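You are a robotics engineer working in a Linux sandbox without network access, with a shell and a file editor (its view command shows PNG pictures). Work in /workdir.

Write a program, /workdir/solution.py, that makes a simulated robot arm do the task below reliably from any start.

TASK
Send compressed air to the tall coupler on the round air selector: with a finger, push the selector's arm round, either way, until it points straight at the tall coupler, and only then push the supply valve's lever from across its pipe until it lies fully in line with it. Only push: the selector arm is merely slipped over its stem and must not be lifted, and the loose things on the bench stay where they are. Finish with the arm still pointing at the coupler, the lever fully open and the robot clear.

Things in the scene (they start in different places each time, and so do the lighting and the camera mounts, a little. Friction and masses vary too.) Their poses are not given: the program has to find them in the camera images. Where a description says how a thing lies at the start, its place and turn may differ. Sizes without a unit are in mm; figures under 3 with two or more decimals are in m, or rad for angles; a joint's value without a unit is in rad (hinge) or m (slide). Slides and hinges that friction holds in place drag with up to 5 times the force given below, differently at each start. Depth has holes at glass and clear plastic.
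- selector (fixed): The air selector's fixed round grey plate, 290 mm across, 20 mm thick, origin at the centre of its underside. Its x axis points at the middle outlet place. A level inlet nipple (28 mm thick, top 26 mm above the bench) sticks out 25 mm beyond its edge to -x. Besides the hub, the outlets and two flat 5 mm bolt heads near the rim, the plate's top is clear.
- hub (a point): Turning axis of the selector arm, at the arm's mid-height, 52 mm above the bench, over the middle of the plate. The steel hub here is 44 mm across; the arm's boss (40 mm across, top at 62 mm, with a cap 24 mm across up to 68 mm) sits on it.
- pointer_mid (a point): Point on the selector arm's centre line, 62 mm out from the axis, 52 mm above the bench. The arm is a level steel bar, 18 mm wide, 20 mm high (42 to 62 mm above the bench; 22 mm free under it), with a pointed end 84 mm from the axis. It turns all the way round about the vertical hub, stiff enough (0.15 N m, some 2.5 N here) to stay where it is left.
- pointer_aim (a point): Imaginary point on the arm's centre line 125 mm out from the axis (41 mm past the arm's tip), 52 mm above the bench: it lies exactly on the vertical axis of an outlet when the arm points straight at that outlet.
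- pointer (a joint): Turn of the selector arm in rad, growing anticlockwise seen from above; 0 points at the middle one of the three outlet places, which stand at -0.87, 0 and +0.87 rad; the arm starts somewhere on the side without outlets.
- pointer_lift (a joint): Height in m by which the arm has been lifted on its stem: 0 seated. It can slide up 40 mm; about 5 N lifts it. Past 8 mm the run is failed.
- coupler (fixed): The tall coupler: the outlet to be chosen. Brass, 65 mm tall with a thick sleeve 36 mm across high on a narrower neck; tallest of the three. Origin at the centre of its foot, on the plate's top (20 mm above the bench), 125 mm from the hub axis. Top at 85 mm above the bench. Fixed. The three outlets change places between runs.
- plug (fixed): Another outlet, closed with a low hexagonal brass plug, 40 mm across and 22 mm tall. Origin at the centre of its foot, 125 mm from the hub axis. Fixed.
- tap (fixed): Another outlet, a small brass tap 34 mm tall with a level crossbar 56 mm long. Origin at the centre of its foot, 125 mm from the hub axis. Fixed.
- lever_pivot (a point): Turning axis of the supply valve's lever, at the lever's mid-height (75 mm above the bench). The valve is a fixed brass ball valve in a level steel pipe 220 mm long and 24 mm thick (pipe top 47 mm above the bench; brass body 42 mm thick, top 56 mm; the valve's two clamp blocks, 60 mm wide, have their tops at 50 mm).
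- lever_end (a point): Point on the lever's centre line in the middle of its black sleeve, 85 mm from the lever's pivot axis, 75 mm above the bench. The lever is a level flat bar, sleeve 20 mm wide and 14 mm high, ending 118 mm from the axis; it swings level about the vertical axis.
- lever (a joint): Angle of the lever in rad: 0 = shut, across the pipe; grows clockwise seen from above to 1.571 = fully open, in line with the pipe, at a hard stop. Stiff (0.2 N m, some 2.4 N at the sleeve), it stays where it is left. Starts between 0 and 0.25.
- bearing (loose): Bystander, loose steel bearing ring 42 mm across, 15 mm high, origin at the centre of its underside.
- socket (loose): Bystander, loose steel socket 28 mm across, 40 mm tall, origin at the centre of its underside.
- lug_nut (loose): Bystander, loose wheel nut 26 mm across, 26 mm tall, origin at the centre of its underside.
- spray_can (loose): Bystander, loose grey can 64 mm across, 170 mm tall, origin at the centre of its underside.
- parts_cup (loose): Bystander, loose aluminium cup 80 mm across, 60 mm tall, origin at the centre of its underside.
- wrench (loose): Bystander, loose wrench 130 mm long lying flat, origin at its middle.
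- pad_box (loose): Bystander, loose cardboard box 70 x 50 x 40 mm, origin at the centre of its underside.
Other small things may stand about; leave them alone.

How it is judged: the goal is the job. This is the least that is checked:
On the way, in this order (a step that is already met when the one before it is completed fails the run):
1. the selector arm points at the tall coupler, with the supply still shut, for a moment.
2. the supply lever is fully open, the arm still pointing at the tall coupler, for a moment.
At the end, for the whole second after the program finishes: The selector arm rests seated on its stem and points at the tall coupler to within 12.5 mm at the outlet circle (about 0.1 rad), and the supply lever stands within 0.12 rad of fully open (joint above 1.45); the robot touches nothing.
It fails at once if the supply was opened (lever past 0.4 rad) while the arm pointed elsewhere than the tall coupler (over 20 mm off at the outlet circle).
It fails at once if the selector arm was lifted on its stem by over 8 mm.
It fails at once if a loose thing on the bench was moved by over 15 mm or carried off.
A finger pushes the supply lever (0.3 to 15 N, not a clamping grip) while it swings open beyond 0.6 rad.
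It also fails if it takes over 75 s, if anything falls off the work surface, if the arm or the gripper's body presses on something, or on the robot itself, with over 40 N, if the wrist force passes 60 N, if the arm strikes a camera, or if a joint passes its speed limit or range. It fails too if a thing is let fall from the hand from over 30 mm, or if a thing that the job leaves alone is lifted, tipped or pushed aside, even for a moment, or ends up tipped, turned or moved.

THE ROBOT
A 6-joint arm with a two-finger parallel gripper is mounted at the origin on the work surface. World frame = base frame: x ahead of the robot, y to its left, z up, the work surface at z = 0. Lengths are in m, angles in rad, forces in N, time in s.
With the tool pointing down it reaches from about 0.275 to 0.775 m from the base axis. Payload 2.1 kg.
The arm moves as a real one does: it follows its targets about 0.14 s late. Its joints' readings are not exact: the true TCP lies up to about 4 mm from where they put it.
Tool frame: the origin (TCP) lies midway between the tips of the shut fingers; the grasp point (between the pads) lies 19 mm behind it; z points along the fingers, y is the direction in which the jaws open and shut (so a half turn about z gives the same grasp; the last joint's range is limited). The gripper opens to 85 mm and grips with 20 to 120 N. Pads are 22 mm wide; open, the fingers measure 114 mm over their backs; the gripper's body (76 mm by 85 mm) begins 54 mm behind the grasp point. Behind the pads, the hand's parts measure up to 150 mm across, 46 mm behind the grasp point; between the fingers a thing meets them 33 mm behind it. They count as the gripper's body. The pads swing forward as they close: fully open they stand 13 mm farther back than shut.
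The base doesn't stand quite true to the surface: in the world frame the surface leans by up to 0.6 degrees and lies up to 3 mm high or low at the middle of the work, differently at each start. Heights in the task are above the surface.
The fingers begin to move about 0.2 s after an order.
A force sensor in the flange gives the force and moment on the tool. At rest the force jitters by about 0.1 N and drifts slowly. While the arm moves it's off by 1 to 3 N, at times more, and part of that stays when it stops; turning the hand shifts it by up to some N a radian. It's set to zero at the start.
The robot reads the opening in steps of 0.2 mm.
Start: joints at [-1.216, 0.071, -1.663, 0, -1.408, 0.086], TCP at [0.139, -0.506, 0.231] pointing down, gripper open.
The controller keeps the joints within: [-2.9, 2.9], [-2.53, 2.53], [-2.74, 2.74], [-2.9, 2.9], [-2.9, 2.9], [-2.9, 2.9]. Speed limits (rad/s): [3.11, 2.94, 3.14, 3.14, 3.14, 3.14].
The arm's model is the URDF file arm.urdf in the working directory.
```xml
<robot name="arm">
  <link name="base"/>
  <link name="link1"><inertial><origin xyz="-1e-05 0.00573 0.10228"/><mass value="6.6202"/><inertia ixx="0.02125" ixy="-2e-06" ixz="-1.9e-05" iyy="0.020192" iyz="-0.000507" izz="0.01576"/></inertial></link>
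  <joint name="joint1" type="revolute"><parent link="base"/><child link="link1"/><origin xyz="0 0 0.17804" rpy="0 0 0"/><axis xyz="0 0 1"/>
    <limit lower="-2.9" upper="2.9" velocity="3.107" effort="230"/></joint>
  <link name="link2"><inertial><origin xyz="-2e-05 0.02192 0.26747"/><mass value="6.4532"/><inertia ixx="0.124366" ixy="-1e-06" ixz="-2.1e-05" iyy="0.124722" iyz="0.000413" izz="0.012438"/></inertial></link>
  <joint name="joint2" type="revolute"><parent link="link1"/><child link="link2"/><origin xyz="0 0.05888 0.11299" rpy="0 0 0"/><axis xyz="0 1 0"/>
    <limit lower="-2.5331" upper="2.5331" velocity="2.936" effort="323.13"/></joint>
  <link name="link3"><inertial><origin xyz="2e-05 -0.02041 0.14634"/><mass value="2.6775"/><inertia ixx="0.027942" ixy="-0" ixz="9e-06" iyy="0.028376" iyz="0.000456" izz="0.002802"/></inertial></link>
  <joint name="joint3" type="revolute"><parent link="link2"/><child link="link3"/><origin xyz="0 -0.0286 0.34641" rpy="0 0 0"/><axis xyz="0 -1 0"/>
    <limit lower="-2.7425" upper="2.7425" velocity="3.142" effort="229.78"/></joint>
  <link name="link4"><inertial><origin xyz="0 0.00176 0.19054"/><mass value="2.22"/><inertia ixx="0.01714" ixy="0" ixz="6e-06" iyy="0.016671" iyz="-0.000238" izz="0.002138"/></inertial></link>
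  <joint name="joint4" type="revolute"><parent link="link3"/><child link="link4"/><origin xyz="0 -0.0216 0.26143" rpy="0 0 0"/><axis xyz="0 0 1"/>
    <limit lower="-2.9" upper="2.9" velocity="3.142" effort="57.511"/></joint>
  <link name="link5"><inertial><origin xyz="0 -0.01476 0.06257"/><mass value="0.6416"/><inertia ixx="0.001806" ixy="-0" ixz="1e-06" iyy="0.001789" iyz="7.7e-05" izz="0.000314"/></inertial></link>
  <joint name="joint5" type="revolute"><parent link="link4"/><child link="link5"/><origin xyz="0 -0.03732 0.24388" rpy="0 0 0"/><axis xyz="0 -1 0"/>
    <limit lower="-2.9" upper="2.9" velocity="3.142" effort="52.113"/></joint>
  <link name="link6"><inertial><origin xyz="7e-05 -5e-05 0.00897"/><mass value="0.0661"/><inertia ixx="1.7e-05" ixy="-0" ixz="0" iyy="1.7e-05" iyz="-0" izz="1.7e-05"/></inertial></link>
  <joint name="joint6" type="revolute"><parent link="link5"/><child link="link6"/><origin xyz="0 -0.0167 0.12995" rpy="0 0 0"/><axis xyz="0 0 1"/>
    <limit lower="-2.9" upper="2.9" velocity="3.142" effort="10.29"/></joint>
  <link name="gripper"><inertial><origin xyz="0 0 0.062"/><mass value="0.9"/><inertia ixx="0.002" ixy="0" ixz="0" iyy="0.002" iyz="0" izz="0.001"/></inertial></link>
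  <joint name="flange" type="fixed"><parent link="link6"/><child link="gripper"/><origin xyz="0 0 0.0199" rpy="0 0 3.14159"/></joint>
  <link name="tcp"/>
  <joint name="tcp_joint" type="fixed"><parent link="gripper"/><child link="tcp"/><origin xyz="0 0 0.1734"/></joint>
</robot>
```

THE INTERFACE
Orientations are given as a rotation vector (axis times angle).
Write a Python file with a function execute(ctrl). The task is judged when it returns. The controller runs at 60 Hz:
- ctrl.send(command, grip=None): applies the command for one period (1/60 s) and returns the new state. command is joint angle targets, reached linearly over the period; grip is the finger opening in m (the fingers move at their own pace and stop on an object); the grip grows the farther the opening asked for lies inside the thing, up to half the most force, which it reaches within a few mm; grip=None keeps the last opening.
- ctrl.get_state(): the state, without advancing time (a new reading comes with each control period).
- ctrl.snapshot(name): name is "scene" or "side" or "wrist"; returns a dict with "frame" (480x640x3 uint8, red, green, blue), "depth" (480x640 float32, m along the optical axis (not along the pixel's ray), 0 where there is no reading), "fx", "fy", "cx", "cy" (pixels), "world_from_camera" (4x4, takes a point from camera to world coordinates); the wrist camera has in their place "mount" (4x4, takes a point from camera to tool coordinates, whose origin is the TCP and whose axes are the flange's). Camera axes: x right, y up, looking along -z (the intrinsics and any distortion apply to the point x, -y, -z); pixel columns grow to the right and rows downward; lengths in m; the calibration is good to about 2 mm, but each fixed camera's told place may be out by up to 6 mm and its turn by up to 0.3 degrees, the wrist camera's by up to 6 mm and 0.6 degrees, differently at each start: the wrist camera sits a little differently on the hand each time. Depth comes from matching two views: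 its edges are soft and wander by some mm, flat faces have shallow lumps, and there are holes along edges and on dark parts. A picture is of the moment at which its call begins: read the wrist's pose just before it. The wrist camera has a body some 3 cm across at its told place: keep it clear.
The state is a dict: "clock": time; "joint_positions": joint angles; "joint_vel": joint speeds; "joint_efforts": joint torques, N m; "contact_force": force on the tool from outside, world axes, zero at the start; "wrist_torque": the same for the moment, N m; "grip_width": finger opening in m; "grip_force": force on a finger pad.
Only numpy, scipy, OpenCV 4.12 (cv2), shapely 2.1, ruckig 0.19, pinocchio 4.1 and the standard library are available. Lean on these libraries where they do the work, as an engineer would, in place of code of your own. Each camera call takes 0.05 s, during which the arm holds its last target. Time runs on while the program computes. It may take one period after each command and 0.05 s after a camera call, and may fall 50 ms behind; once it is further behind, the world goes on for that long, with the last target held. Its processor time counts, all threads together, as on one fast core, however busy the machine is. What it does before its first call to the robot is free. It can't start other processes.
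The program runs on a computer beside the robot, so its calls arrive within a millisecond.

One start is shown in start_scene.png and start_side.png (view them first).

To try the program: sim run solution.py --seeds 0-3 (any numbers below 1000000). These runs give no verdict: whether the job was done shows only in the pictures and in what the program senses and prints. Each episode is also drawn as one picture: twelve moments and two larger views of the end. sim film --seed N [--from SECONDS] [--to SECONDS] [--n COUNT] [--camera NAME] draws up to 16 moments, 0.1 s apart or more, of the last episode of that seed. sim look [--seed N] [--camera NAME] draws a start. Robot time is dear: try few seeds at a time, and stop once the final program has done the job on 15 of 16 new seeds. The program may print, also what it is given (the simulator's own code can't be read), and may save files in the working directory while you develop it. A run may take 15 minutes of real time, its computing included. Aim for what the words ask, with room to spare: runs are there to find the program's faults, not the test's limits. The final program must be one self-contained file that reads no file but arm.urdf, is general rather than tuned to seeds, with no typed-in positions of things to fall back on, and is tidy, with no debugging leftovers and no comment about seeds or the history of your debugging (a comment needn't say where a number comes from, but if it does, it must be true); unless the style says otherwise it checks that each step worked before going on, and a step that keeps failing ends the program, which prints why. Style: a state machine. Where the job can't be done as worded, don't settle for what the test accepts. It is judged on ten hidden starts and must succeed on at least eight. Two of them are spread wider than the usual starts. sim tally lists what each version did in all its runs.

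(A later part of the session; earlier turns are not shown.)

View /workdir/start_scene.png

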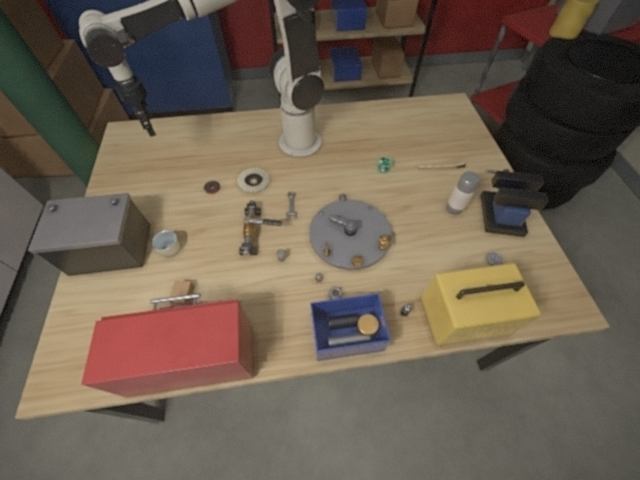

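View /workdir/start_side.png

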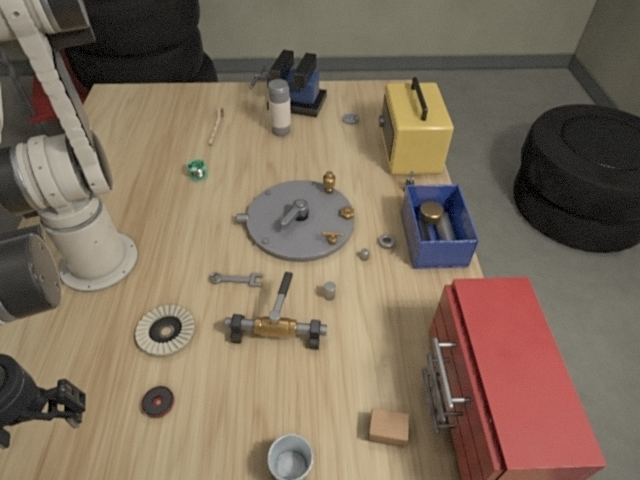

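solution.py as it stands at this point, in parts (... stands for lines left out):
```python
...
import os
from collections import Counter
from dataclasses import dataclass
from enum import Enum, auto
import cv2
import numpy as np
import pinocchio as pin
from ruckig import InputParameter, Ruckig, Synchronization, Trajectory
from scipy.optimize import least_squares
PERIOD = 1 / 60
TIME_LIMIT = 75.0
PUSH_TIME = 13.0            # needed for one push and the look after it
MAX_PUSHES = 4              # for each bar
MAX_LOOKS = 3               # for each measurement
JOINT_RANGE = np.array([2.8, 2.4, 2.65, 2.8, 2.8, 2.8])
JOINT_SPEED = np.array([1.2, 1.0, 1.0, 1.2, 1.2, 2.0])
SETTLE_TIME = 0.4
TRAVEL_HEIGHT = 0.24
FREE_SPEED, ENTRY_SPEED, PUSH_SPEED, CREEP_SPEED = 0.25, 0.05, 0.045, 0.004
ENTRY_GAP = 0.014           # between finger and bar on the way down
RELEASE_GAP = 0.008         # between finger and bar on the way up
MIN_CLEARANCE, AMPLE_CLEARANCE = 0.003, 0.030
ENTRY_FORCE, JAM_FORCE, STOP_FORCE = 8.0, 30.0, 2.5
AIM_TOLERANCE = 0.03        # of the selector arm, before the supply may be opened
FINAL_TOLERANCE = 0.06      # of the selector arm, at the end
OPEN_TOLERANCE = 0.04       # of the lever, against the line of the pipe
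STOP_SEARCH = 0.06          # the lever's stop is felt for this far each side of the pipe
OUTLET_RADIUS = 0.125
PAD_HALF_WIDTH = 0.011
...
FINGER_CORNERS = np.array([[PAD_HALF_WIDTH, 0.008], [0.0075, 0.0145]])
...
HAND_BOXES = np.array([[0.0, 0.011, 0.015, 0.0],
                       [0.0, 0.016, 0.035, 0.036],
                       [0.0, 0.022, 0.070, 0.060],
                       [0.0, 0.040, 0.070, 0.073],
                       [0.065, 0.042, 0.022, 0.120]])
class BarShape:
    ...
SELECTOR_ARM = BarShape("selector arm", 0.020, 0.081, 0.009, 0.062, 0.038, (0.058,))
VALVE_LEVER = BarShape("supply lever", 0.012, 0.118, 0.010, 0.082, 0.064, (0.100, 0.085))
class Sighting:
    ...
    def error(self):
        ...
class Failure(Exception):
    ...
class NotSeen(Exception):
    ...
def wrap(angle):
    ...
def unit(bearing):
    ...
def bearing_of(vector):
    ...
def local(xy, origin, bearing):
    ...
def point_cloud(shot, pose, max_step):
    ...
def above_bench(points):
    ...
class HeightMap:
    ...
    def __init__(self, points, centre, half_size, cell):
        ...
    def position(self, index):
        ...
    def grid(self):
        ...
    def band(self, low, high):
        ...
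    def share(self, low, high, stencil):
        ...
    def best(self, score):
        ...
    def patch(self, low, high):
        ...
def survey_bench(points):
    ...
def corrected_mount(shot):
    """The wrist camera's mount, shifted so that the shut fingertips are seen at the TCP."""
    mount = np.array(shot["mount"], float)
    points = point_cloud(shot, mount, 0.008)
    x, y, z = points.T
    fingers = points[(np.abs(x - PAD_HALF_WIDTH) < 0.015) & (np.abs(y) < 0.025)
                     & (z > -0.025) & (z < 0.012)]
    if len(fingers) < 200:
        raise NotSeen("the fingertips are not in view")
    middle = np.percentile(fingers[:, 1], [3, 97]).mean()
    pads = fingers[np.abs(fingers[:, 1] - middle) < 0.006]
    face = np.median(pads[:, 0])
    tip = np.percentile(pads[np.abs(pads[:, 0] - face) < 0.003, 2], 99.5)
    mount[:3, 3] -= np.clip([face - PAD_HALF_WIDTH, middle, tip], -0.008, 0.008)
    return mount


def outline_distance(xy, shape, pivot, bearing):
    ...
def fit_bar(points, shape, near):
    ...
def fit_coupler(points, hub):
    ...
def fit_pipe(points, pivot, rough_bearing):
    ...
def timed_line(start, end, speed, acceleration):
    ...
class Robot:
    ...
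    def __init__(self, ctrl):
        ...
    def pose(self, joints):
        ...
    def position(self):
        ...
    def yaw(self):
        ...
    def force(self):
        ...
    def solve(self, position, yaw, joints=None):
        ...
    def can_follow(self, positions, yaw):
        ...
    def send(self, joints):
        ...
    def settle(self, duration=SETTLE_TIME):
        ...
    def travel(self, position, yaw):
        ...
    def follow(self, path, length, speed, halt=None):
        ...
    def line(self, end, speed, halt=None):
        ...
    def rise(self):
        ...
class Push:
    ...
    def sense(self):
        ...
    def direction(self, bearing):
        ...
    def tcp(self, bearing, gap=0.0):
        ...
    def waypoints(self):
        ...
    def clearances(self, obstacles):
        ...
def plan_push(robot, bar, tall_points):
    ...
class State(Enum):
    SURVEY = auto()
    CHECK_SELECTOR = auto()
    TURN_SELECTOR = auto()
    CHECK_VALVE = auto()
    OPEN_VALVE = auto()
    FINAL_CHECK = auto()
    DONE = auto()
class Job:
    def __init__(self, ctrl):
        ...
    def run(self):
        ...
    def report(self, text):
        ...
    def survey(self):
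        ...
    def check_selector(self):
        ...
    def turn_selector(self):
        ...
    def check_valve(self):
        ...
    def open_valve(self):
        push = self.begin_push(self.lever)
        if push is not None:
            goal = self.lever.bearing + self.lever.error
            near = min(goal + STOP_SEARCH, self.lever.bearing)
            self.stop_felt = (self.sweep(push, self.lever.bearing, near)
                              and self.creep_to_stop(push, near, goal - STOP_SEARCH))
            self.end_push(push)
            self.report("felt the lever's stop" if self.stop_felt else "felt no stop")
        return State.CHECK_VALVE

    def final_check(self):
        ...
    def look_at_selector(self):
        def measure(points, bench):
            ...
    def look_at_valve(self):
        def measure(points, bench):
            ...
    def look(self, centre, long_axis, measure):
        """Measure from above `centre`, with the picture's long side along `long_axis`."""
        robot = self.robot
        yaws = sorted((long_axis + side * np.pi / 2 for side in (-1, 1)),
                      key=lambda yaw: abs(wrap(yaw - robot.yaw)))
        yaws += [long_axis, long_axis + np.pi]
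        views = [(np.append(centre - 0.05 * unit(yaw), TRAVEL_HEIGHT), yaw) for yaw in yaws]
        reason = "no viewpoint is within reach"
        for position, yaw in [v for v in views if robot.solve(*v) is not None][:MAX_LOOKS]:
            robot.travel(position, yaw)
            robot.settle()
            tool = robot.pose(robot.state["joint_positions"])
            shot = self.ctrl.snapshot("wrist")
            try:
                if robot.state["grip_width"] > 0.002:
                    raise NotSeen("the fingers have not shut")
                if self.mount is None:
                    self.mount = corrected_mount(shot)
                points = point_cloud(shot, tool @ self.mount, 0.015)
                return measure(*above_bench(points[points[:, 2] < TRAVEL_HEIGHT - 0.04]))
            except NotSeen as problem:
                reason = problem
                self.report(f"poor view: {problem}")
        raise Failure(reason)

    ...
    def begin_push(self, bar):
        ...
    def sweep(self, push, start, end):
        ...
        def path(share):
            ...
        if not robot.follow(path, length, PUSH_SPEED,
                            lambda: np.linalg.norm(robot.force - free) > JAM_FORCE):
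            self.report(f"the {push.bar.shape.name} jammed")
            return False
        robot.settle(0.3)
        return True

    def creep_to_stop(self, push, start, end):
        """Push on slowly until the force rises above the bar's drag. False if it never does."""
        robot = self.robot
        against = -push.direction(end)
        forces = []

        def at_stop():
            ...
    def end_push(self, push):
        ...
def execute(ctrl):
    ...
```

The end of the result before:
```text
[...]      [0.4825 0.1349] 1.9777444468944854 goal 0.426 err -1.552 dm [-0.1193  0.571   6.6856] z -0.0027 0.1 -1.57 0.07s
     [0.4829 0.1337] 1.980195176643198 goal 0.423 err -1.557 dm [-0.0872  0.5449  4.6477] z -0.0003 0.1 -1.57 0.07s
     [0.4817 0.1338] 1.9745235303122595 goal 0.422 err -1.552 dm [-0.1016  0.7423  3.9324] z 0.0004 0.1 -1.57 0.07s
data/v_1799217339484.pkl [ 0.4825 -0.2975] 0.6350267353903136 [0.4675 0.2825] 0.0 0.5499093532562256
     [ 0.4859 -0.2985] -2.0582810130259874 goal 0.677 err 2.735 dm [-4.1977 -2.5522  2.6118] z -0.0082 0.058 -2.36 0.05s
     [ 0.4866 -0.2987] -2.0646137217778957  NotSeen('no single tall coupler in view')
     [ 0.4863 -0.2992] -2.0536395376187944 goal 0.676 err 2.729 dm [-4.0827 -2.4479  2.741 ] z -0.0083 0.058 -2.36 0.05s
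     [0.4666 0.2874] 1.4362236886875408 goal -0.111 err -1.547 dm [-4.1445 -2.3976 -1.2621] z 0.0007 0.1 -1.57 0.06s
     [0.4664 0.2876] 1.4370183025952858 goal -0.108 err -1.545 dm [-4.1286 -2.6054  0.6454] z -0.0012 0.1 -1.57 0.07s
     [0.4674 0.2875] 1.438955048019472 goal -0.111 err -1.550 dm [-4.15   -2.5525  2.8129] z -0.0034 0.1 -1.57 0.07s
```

```bash
cd /workdir; cat > t.py <<'E'
import pickle,glob
from solution import *
np.set_printoptions(precision=1,suppress=True)
for f in sorted(glob.glob('data/v_*')):
    d=pickle.load(open(f,'rb'));print(f)
    for v in d['views']:
        P=point_cloud(v,v['mount'],.004);x,y,z=P.T
        F=P[(abs(x-.011)<.015)&(abs(y)<.025)&(z>-.025)&(z<.012)]
        mid=np.percentile(F[:,1],[3,97]).mean();pads=F[abs(F[:,1]-mid)<.006];face=np.median(pads[:,0])
        zz=pads[abs(pads[:,0]-face)<.0015,2]
        print(len(F),len(zz),np.array([face,mid])*1e3,np.percentile(zz,[90,95,98,99.5])*1e3)
    P=np.vstack([above_bench(c[np.abs(c[:,2]-.12)<.28])[0] for c in [point_cloud(s,s['world_from_camera'],.06) for s in (d['scene'],d['side'])]])
    for nm,(a,b,c,e) in dict(red=(.7,1,-.6,-.15),bin=(.7,1,0,.2),yel=(.7,1,.25,.6),grey=(.3,.65,-.9,-.6),vice=(.3,.6,.62,.9)).items():
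        k=(P[:,0]>a)&(P[:,0]<b)&(P[:,1]>c)&(P[:,1]<e)&(P[:,2]>.07);print(nm,'h %.3f xmin %.3f'%(np.percentile(P[k,2],99.5),np.percentile(P[k,0],1)),end='; ')
    print()
E
python3 t.py
```

```text
data/v_1799217338866.pkl
1272 732 [12.3  1. ] [-5.2 -3.8 -2.8 -1.5]
1240 747 [12.3  1.1] [-5.7 -4.1 -2.9 -1.9]
1260 736 [12.5  1.1] [-6.1 -4.3 -2.6 -1.9]
1289 737 [12.4  1.1] [-5.3 -3.8 -2.4 -1.3]
1187 698 [12.4  0.8] [-5.8 -3.8 -2.7 -1.6]
1221 719 [12.4  1. ] [-5.6 -4.  -2.6 -1.8]
red h 0.204 xmin 0.744; bin h 0.098 xmin 0.776; yel h 0.208 xmin 0.764; grey h 0.186 xmin 0.362; vice h 0.158 xmin 0.375; 
data/v_1799217339075.pkl
818 539 [11.5  2.9] [-12.5 -11.4 -10.9 -10.4]
860 532 [11.6  2.8] [-12.4 -11.4 -10.8 -10.4]
868 543 [11.4  2.8] [-12.5 -11.7 -11.   -7.6]
884 539 [11.6  2.9] [-12.7 -11.7 -11.   -9.7]
853 539 [11.5  2.9] [-12.8 -11.6 -10.5  -9.9]
858 541 [11.5  2.8] [-12.2 -11.3 -10.6  -9.9]
red h 0.204 xmin 0.748; bin h 0.098 xmin 0.781; yel h 0.208 xmin 0.769; grey h 0.186 xmin 0.369; vice h 0.159 xmin 0.378; 
data/v_1799217339095.pkl
967 591 [11.  -0.7] [-9.6 -8.6 -7.9 -7.5]
979 585 [11.  -0.9] [-9.7 -9.  -7.9 -7.2]
1019 595 [11.2 -0.6] [-9.9 -9.  -8.2 -7.5]
995 592 [11.1 -0.5] [-10.   -8.8  -8.1  -7.6]
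1012 577 [11.1 -0.5] [-9.6 -8.5 -7.5 -5.9]
960 573 [11.1 -0.8] [-10.   -9.   -8.3  -7.6]
red h 0.203 xmin 0.741; bin h 0.098 xmin 0.774; yel h 0.207 xmin 0.760; grey h 0.184 xmin 0.359; vice h 0.161 xmin 0.375; 
data/v_1799217339484.pkl
1170 707 [15.2  2.5] [-6.7 -5.2 -4.  -3. ]
1238 693 [15.1  2.5] [-6.7 -5.1 -4.  -3.2]
1165 683 [15.1  2.5] [-6.1 -4.7 -3.8 -3.3]
1155 634 [15.1  2.5] [-6.1 -4.7 -3.9 -3.1]
1195 693 [15.1  2.5] [-6.9 -5.5 -4.2 -3.4]
1220 721 [15.1  2.5] [-6.5 -5.2 -4.3 -3.4]
red h 0.203 xmin 0.744; bin h 0.097 xmin 0.774; yel h 0.208 xmin 0.764; grey h 0.186 xmin 0.366; vice h 0.159 xmin 0.371;
```

```bash
cd /workdir; python3 - <<'E'
s=open('solution.py').read()
s=s.replace("points = point_cloud(shot, mount, 0.008)","points = point_cloud(shot, mount, 0.004)")
s=s.replace("""    tip = np.percentile(pads[np.abs(pads[:, 0] - face) < 0.003, 2], 99.5)
""","""    # The depth picture's soft edge loses the last few millimetres of the pads.
    tip = np.percentile(pads[np.abs(pads[:, 0] - face) < 0.0015, 2], 95) + 0.004
""")
s=s.replace("yaws += [long_axis, long_axis + np.pi]","yaws += [yaw + turn for turn in (0.35, -0.35) for yaw in yaws]")
open('solution.py','w').write(s)
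E
cat > devtail.py <<'E'

import pickle, time
class Spy:
    def __init__(s,c): s.c=c;s.log=[];s.shots=[];s.marks=[]
    def get_state(s): return s.c.get_state()
    def send(s,q,g=None):
        st=s.c.send(q,g);s.log.append(np.r_[st['clock'],q,st['joint_positions'],st['contact_force'],st['grip_width'],st['grip_force']]);return st
    def snapshot(s,n):
        q=s.c.get_state()['joint_positions'];r=s.c.snapshot(n);s.shots.append((n,q,r));return r
def execute(ctrl):
    spy=Spy(ctrl);job=Job(spy)
    def mark(name):
        f=getattr(job,name)
        def g(push,*a):
            t0=len(spy.log);r=f(push,*a);spy.marks.append((name,t0,len(spy.log),push.bar.pivot,push.sense,push.bar.goal,push.radius,push.yaw))
            L=np.array(spy.log[t0:]);F=L[:,13:16]-L[5,13:16]
            print('   ',name,push.radius,'yaw %.2f'%wrap(push.yaw-push.bar.goal),'Fxy max %.1f Fz %.1f..%.1f'%(np.hypot(F[:,0],F[:,1]).max(),F[:,2].min(),F[:,2].max()))
            return r
        setattr(job,name,g)
    for n in('sweep','creep_to_stop','end_push'):mark(n)
    job.run()
    print('hub',job.hub.round(3),'piv',job.pivot.round(3),'%.2f'%job.open_bearing)
    pickle.dump((np.array(spy.log),spy.shots,spy.marks),open('data/r_%d_%d.pkl'%(job.hub[0]*1000,job.hub[1]*1000),'wb'))
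E
cat solution.py devtail.py > dev.py; sim run dev.py --seeds 5-6
```

```text
seed 5: ran (38.77 s, 0.83 s of it while the program computed)
  peaks (forces smoothed over 0.04 s; joint_speed as a share of its limit): {'wrist_N': 17.83, 'joint_speed': 0.62}
  printed:
    [  2.3 s] selector arm is +2.747 rad from the tall coupler
        sweep 0.058 yaw -2.36 Fxy max 18.3 Fz -3.1..7.6
        end_push 0.058 yaw -2.36 Fxy max 17.5 Fz -0.6..2.8
    [ 13.4 s] selector arm is +0.104 rad from the tall coupler
        sweep 0.058 yaw -0.26 Fxy max 16.2 Fz -5.3..0.5
        end_push 0.058 yaw -0.26 Fxy max 16.2 Fz -0.7..3.6
    [ 21.9 s] selector arm is -0.018 rad from the tall coupler
    [ 23.8 s] supply lever is -1.553 rad from the line of the pipe
        sweep 0.1 yaw -1.57 Fxy max 6.2 Fz -1.6..1.8
        creep_to_stop 0.1 yaw -1.57 Fxy max 3.6 Fz -0.4..1.2
        end_push 0.1 yaw -1.57 Fxy max 10.0 Fz -0.6..1.9
    [ 34.4 s] felt the lever's stop
    [ 35.5 s] supply lever is -0.004 rad from the line of the pipe
    [ 37.4 s] selector arm is -0.019 rad from the tall coupler
    [ 37.4 s] done: air goes to the tall coupler and the robot is clear
    hub [ 0.487 -0.298] piv [0.467 0.287] -0.11
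seed 6: ran (38.78 s, 0.91 s of it while the program computed)
  peaks (forces smoothed over 0.04 s; joint_speed as a share of its limit): {'wrist_N': 9.12, 'joint_speed': 0.59}
  printed:
    [  2.9 s] selector arm is -2.077 rad from the tall coupler
        sweep 0.058 yaw -0.52 Fxy max 9.1 Fz -0.7..3.7
        end_push 0.058 yaw -0.52 Fxy max 9.0 Fz -1.2..1.1
    [ 13.5 s] selector arm is -0.051 rad from the tall coupler
        sweep 0.058 yaw -0.52 Fxy max 7.7 Fz -1.0..1.9
        end_push 0.058 yaw -0.52 Fxy max 8.6 Fz -3.5..0.2
    [ 21.5 s] selector arm is -0.011 rad from the tall coupler
    [ 23.0 s] supply lever is -1.447 rad from the line of the pipe
        sweep 0.1 yaw -1.57 Fxy max 7.5 Fz -0.7..3.0
        creep_to_stop 0.1 yaw -1.57 Fxy max 3.2 Fz -0.2..1.4
        end_push 0.1 yaw -1.57 Fxy max 10.4 Fz -3.4..0.2
    [ 34.6 s] felt the lever's stop
    [ 36.0 s] supply lever is -0.003 rad from the line of the pipe
    [ 37.4 s] selector arm is -0.004 rad from the tall coupler
    [ 37.4 s] done: air goes to the tall coupler and the robot is clear
    hub [0.558 0.147] piv [ 0.589 -0.128] 0.12
seed 5 drawn, picture: /workdir/pics/film_7_5.png
seed 6 drawn, picture: /workdir/pics/film_7_6.png
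2 run
```

View /workdir/pics/film_7_5.png

```bash
cd /workdir; cat > tr.py <<'E'
import pickle,sys,glob
from solution import *
class C:
    def get_state(s): return {'joint_positions':[0]*6}
R=Robot(C())
rows=[]
for f in sys.argv[1:]:
    L,shots,marks=pickle.load(open(f,'rb'))
    P=np.array([R.pose(q)[:3,3] for q in L[:,7:13]]);Pc=np.array([R.pose(q)[:3,3] for q in L[:,1:7]])
    im=np.full((400,1800,3),255,np.uint8);X=(L[:,0]*45).astype(int)
    for g in range(-15,25,5): im[250-g*10]=(200,200,200)
    for t in range(0,40,5): im[:,t*45]=200
    F=L[:,13:16].copy();Fn=np.zeros((len(L),3))
    for m in marks:
        if m[0]=='sweep': base=F[m[1]+8]
        k=slice(m[1],m[2]);o=P[k,:2]-m[3];b=np.arctan2(o[:,1],o[:,0])+m[4]*np.arccos(np.minimum(1,m[6]/np.hypot(*o.T)));d=F[k]-base
        Fn[k]=np.c_[-m[4]*(-np.sin(b)*d[:,0]+np.cos(b)*d[:,1]),np.cos(b)*d[:,0]+np.sin(b)*d[:,1],d[:,2]]
        im[:,min(X[m[1]],1799)]=(255,0,255)
        if m[0]=='end_push': print(f,'track err mm',((Pc-P)[m[1]-1]*1e3).round(2),'grip',L[m[1],16:])
    for i,c in enumerate([(0,0,255),(0,160,0),(255,0,0)]): cv2.polylines(im,[np.c_[X,250-Fn[:,i]*10].astype(np.int32)],0,c)
    cv2.polylines(im,[np.c_[X,399-P[:,2]*400].astype(np.int32)],0,(0,0,0))
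    print('min z of first travel',P[:130,2].min())
    rows.append(im)
cv2.imwrite('m.png',np.vstack(rows))
E
python3 tr.py data/r_*
```

View /workdir/m.png

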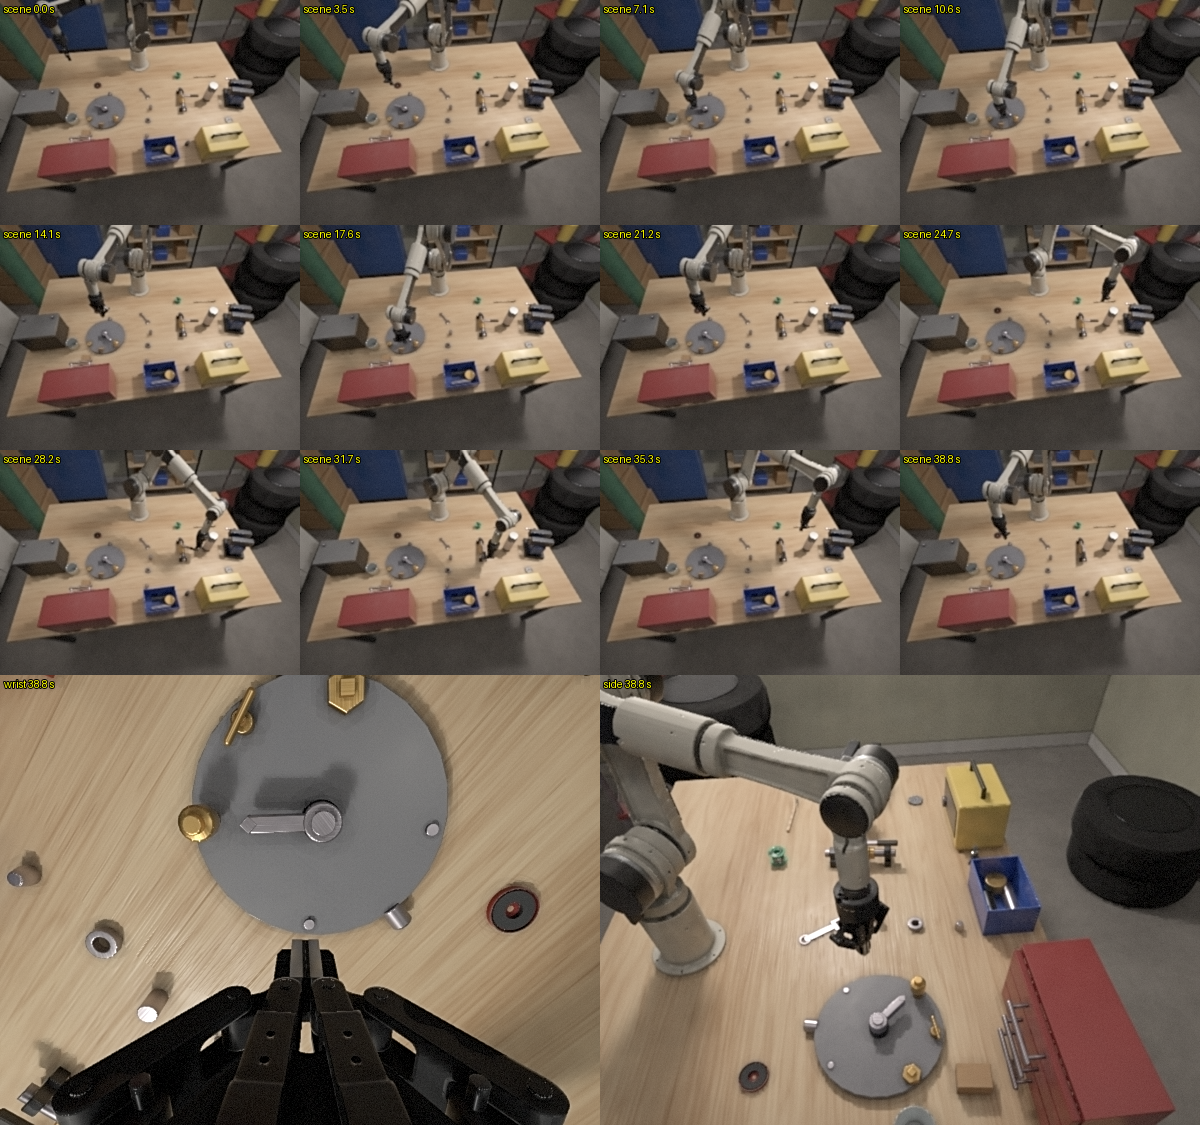

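```text
Traceback (most recent call last):
  File "/workdir/tr.py", line 11, in <module>
    for g in range(-15,25,5): im[250-g*10]=(200,200,200)
                              ~~^^^^^^^^^^
IndexError: index 400 is out of bounds for axis 0 with size 400
```

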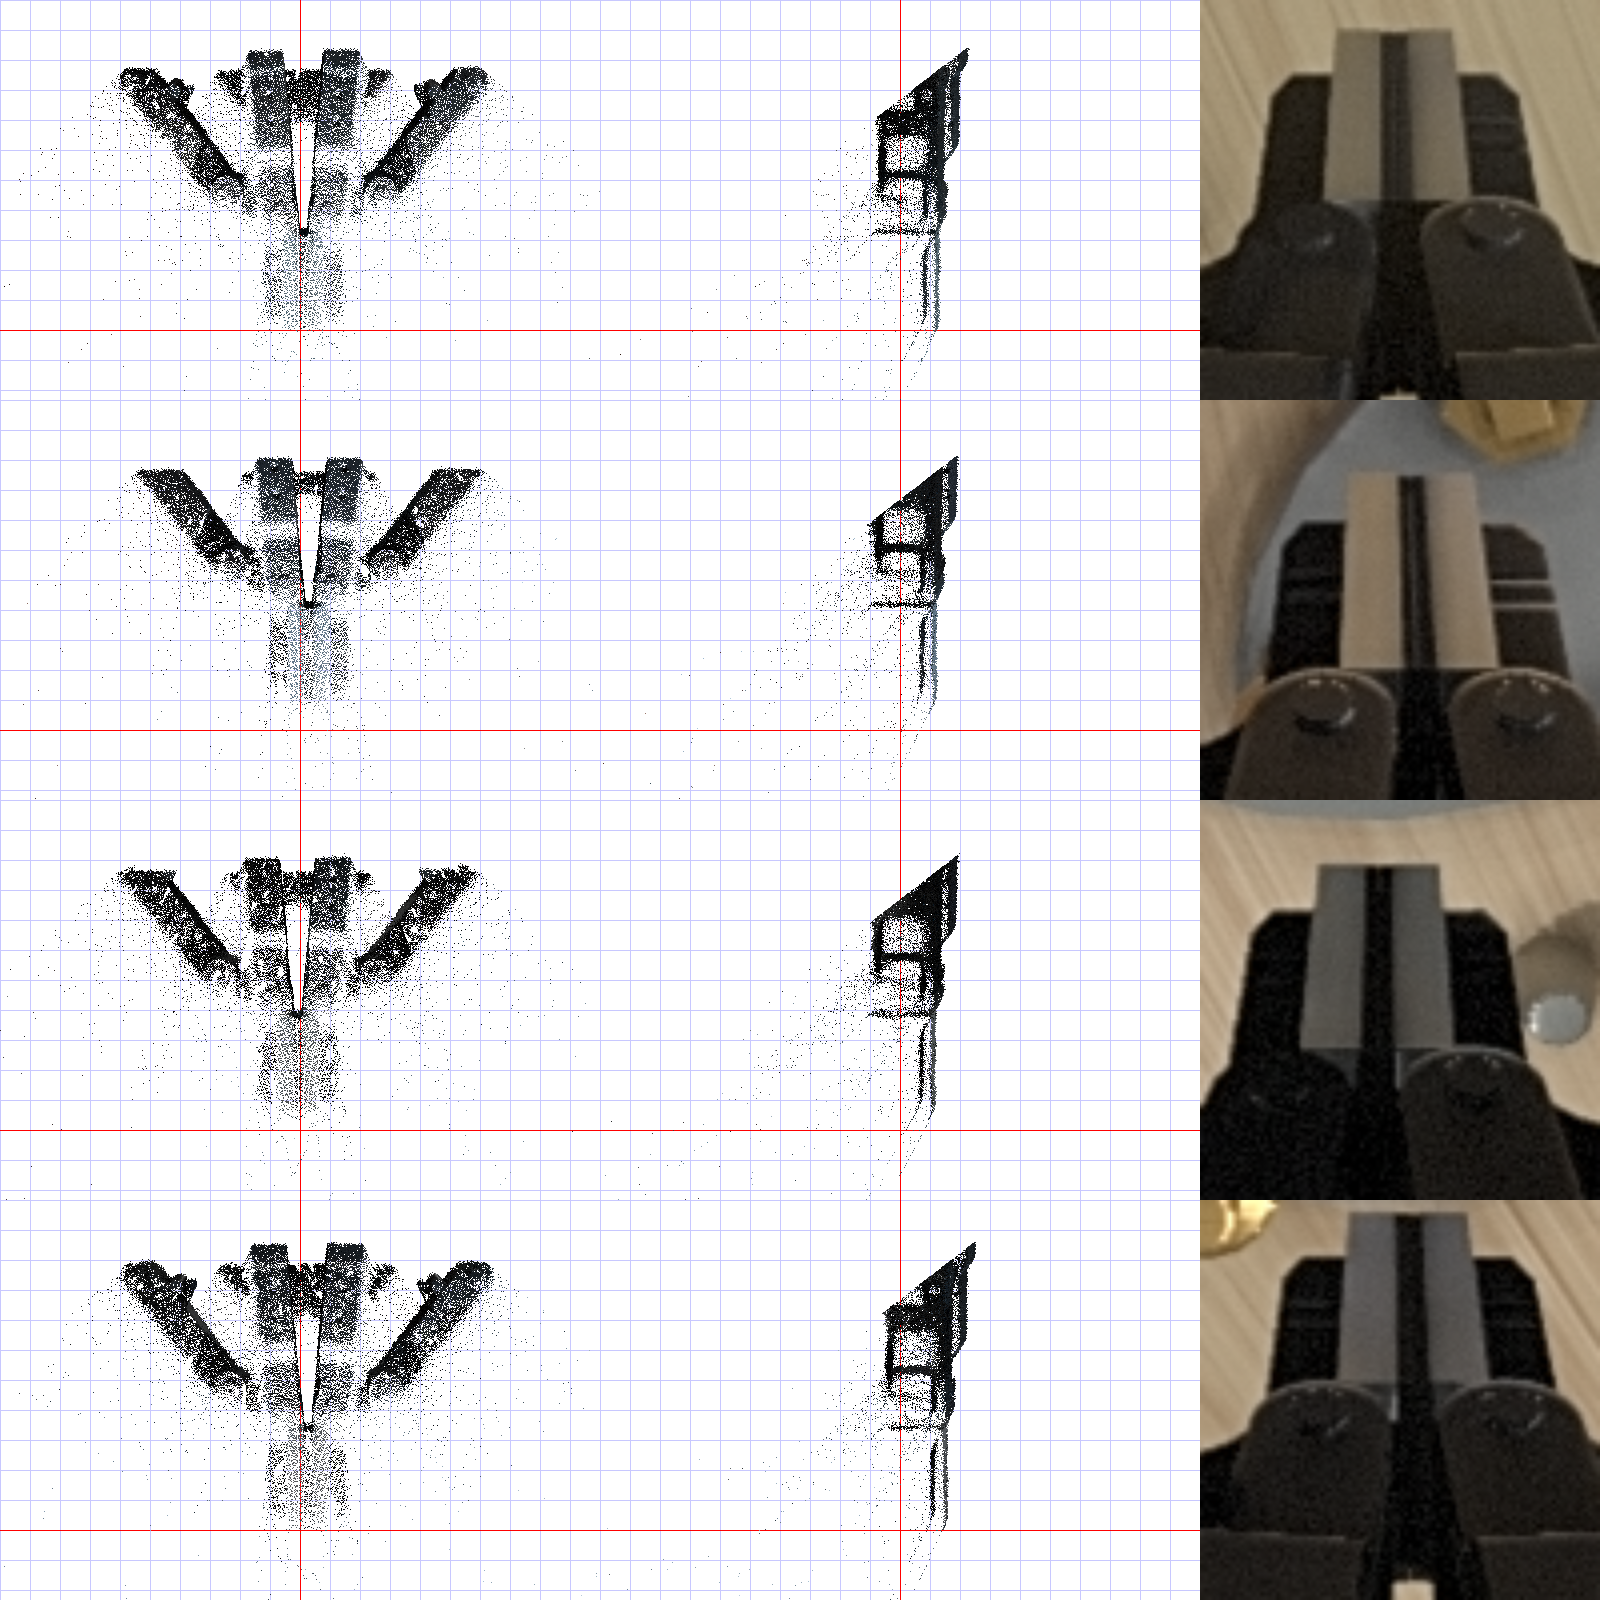

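```bash
cd /workdir; sed -i 's/range(-15,25,5)/range(-10,25,5)/' tr.py; python3 tr.py data/r_*
```

View /workdir/m.png

```text
data/r_486_-298.pkl track err mm [0.77 3.91 0.15] grip [0.         5.73070072]
data/r_486_-298.pkl track err mm [ 0.1   2.76 -0.49] grip [-0.          5.34440546]
data/r_486_-298.pkl track err mm [ 0.11 -0.7   0.03] grip [-0.          3.20860472]
min z of first travel 0.23103381854578522
data/r_557_147.pkl track err mm [ 0.61 -1.24  0.72] grip [-0.          2.70574328]
data/r_557_147.pkl track err mm [ 0.4  -1.15 -0.06] grip [-0.          2.68185899]
data/r_557_147.pkl track err mm [ 0.87 -2.15  0.81] grip [0.         3.35868124]
min z of first travel 0.23125701473445712
```

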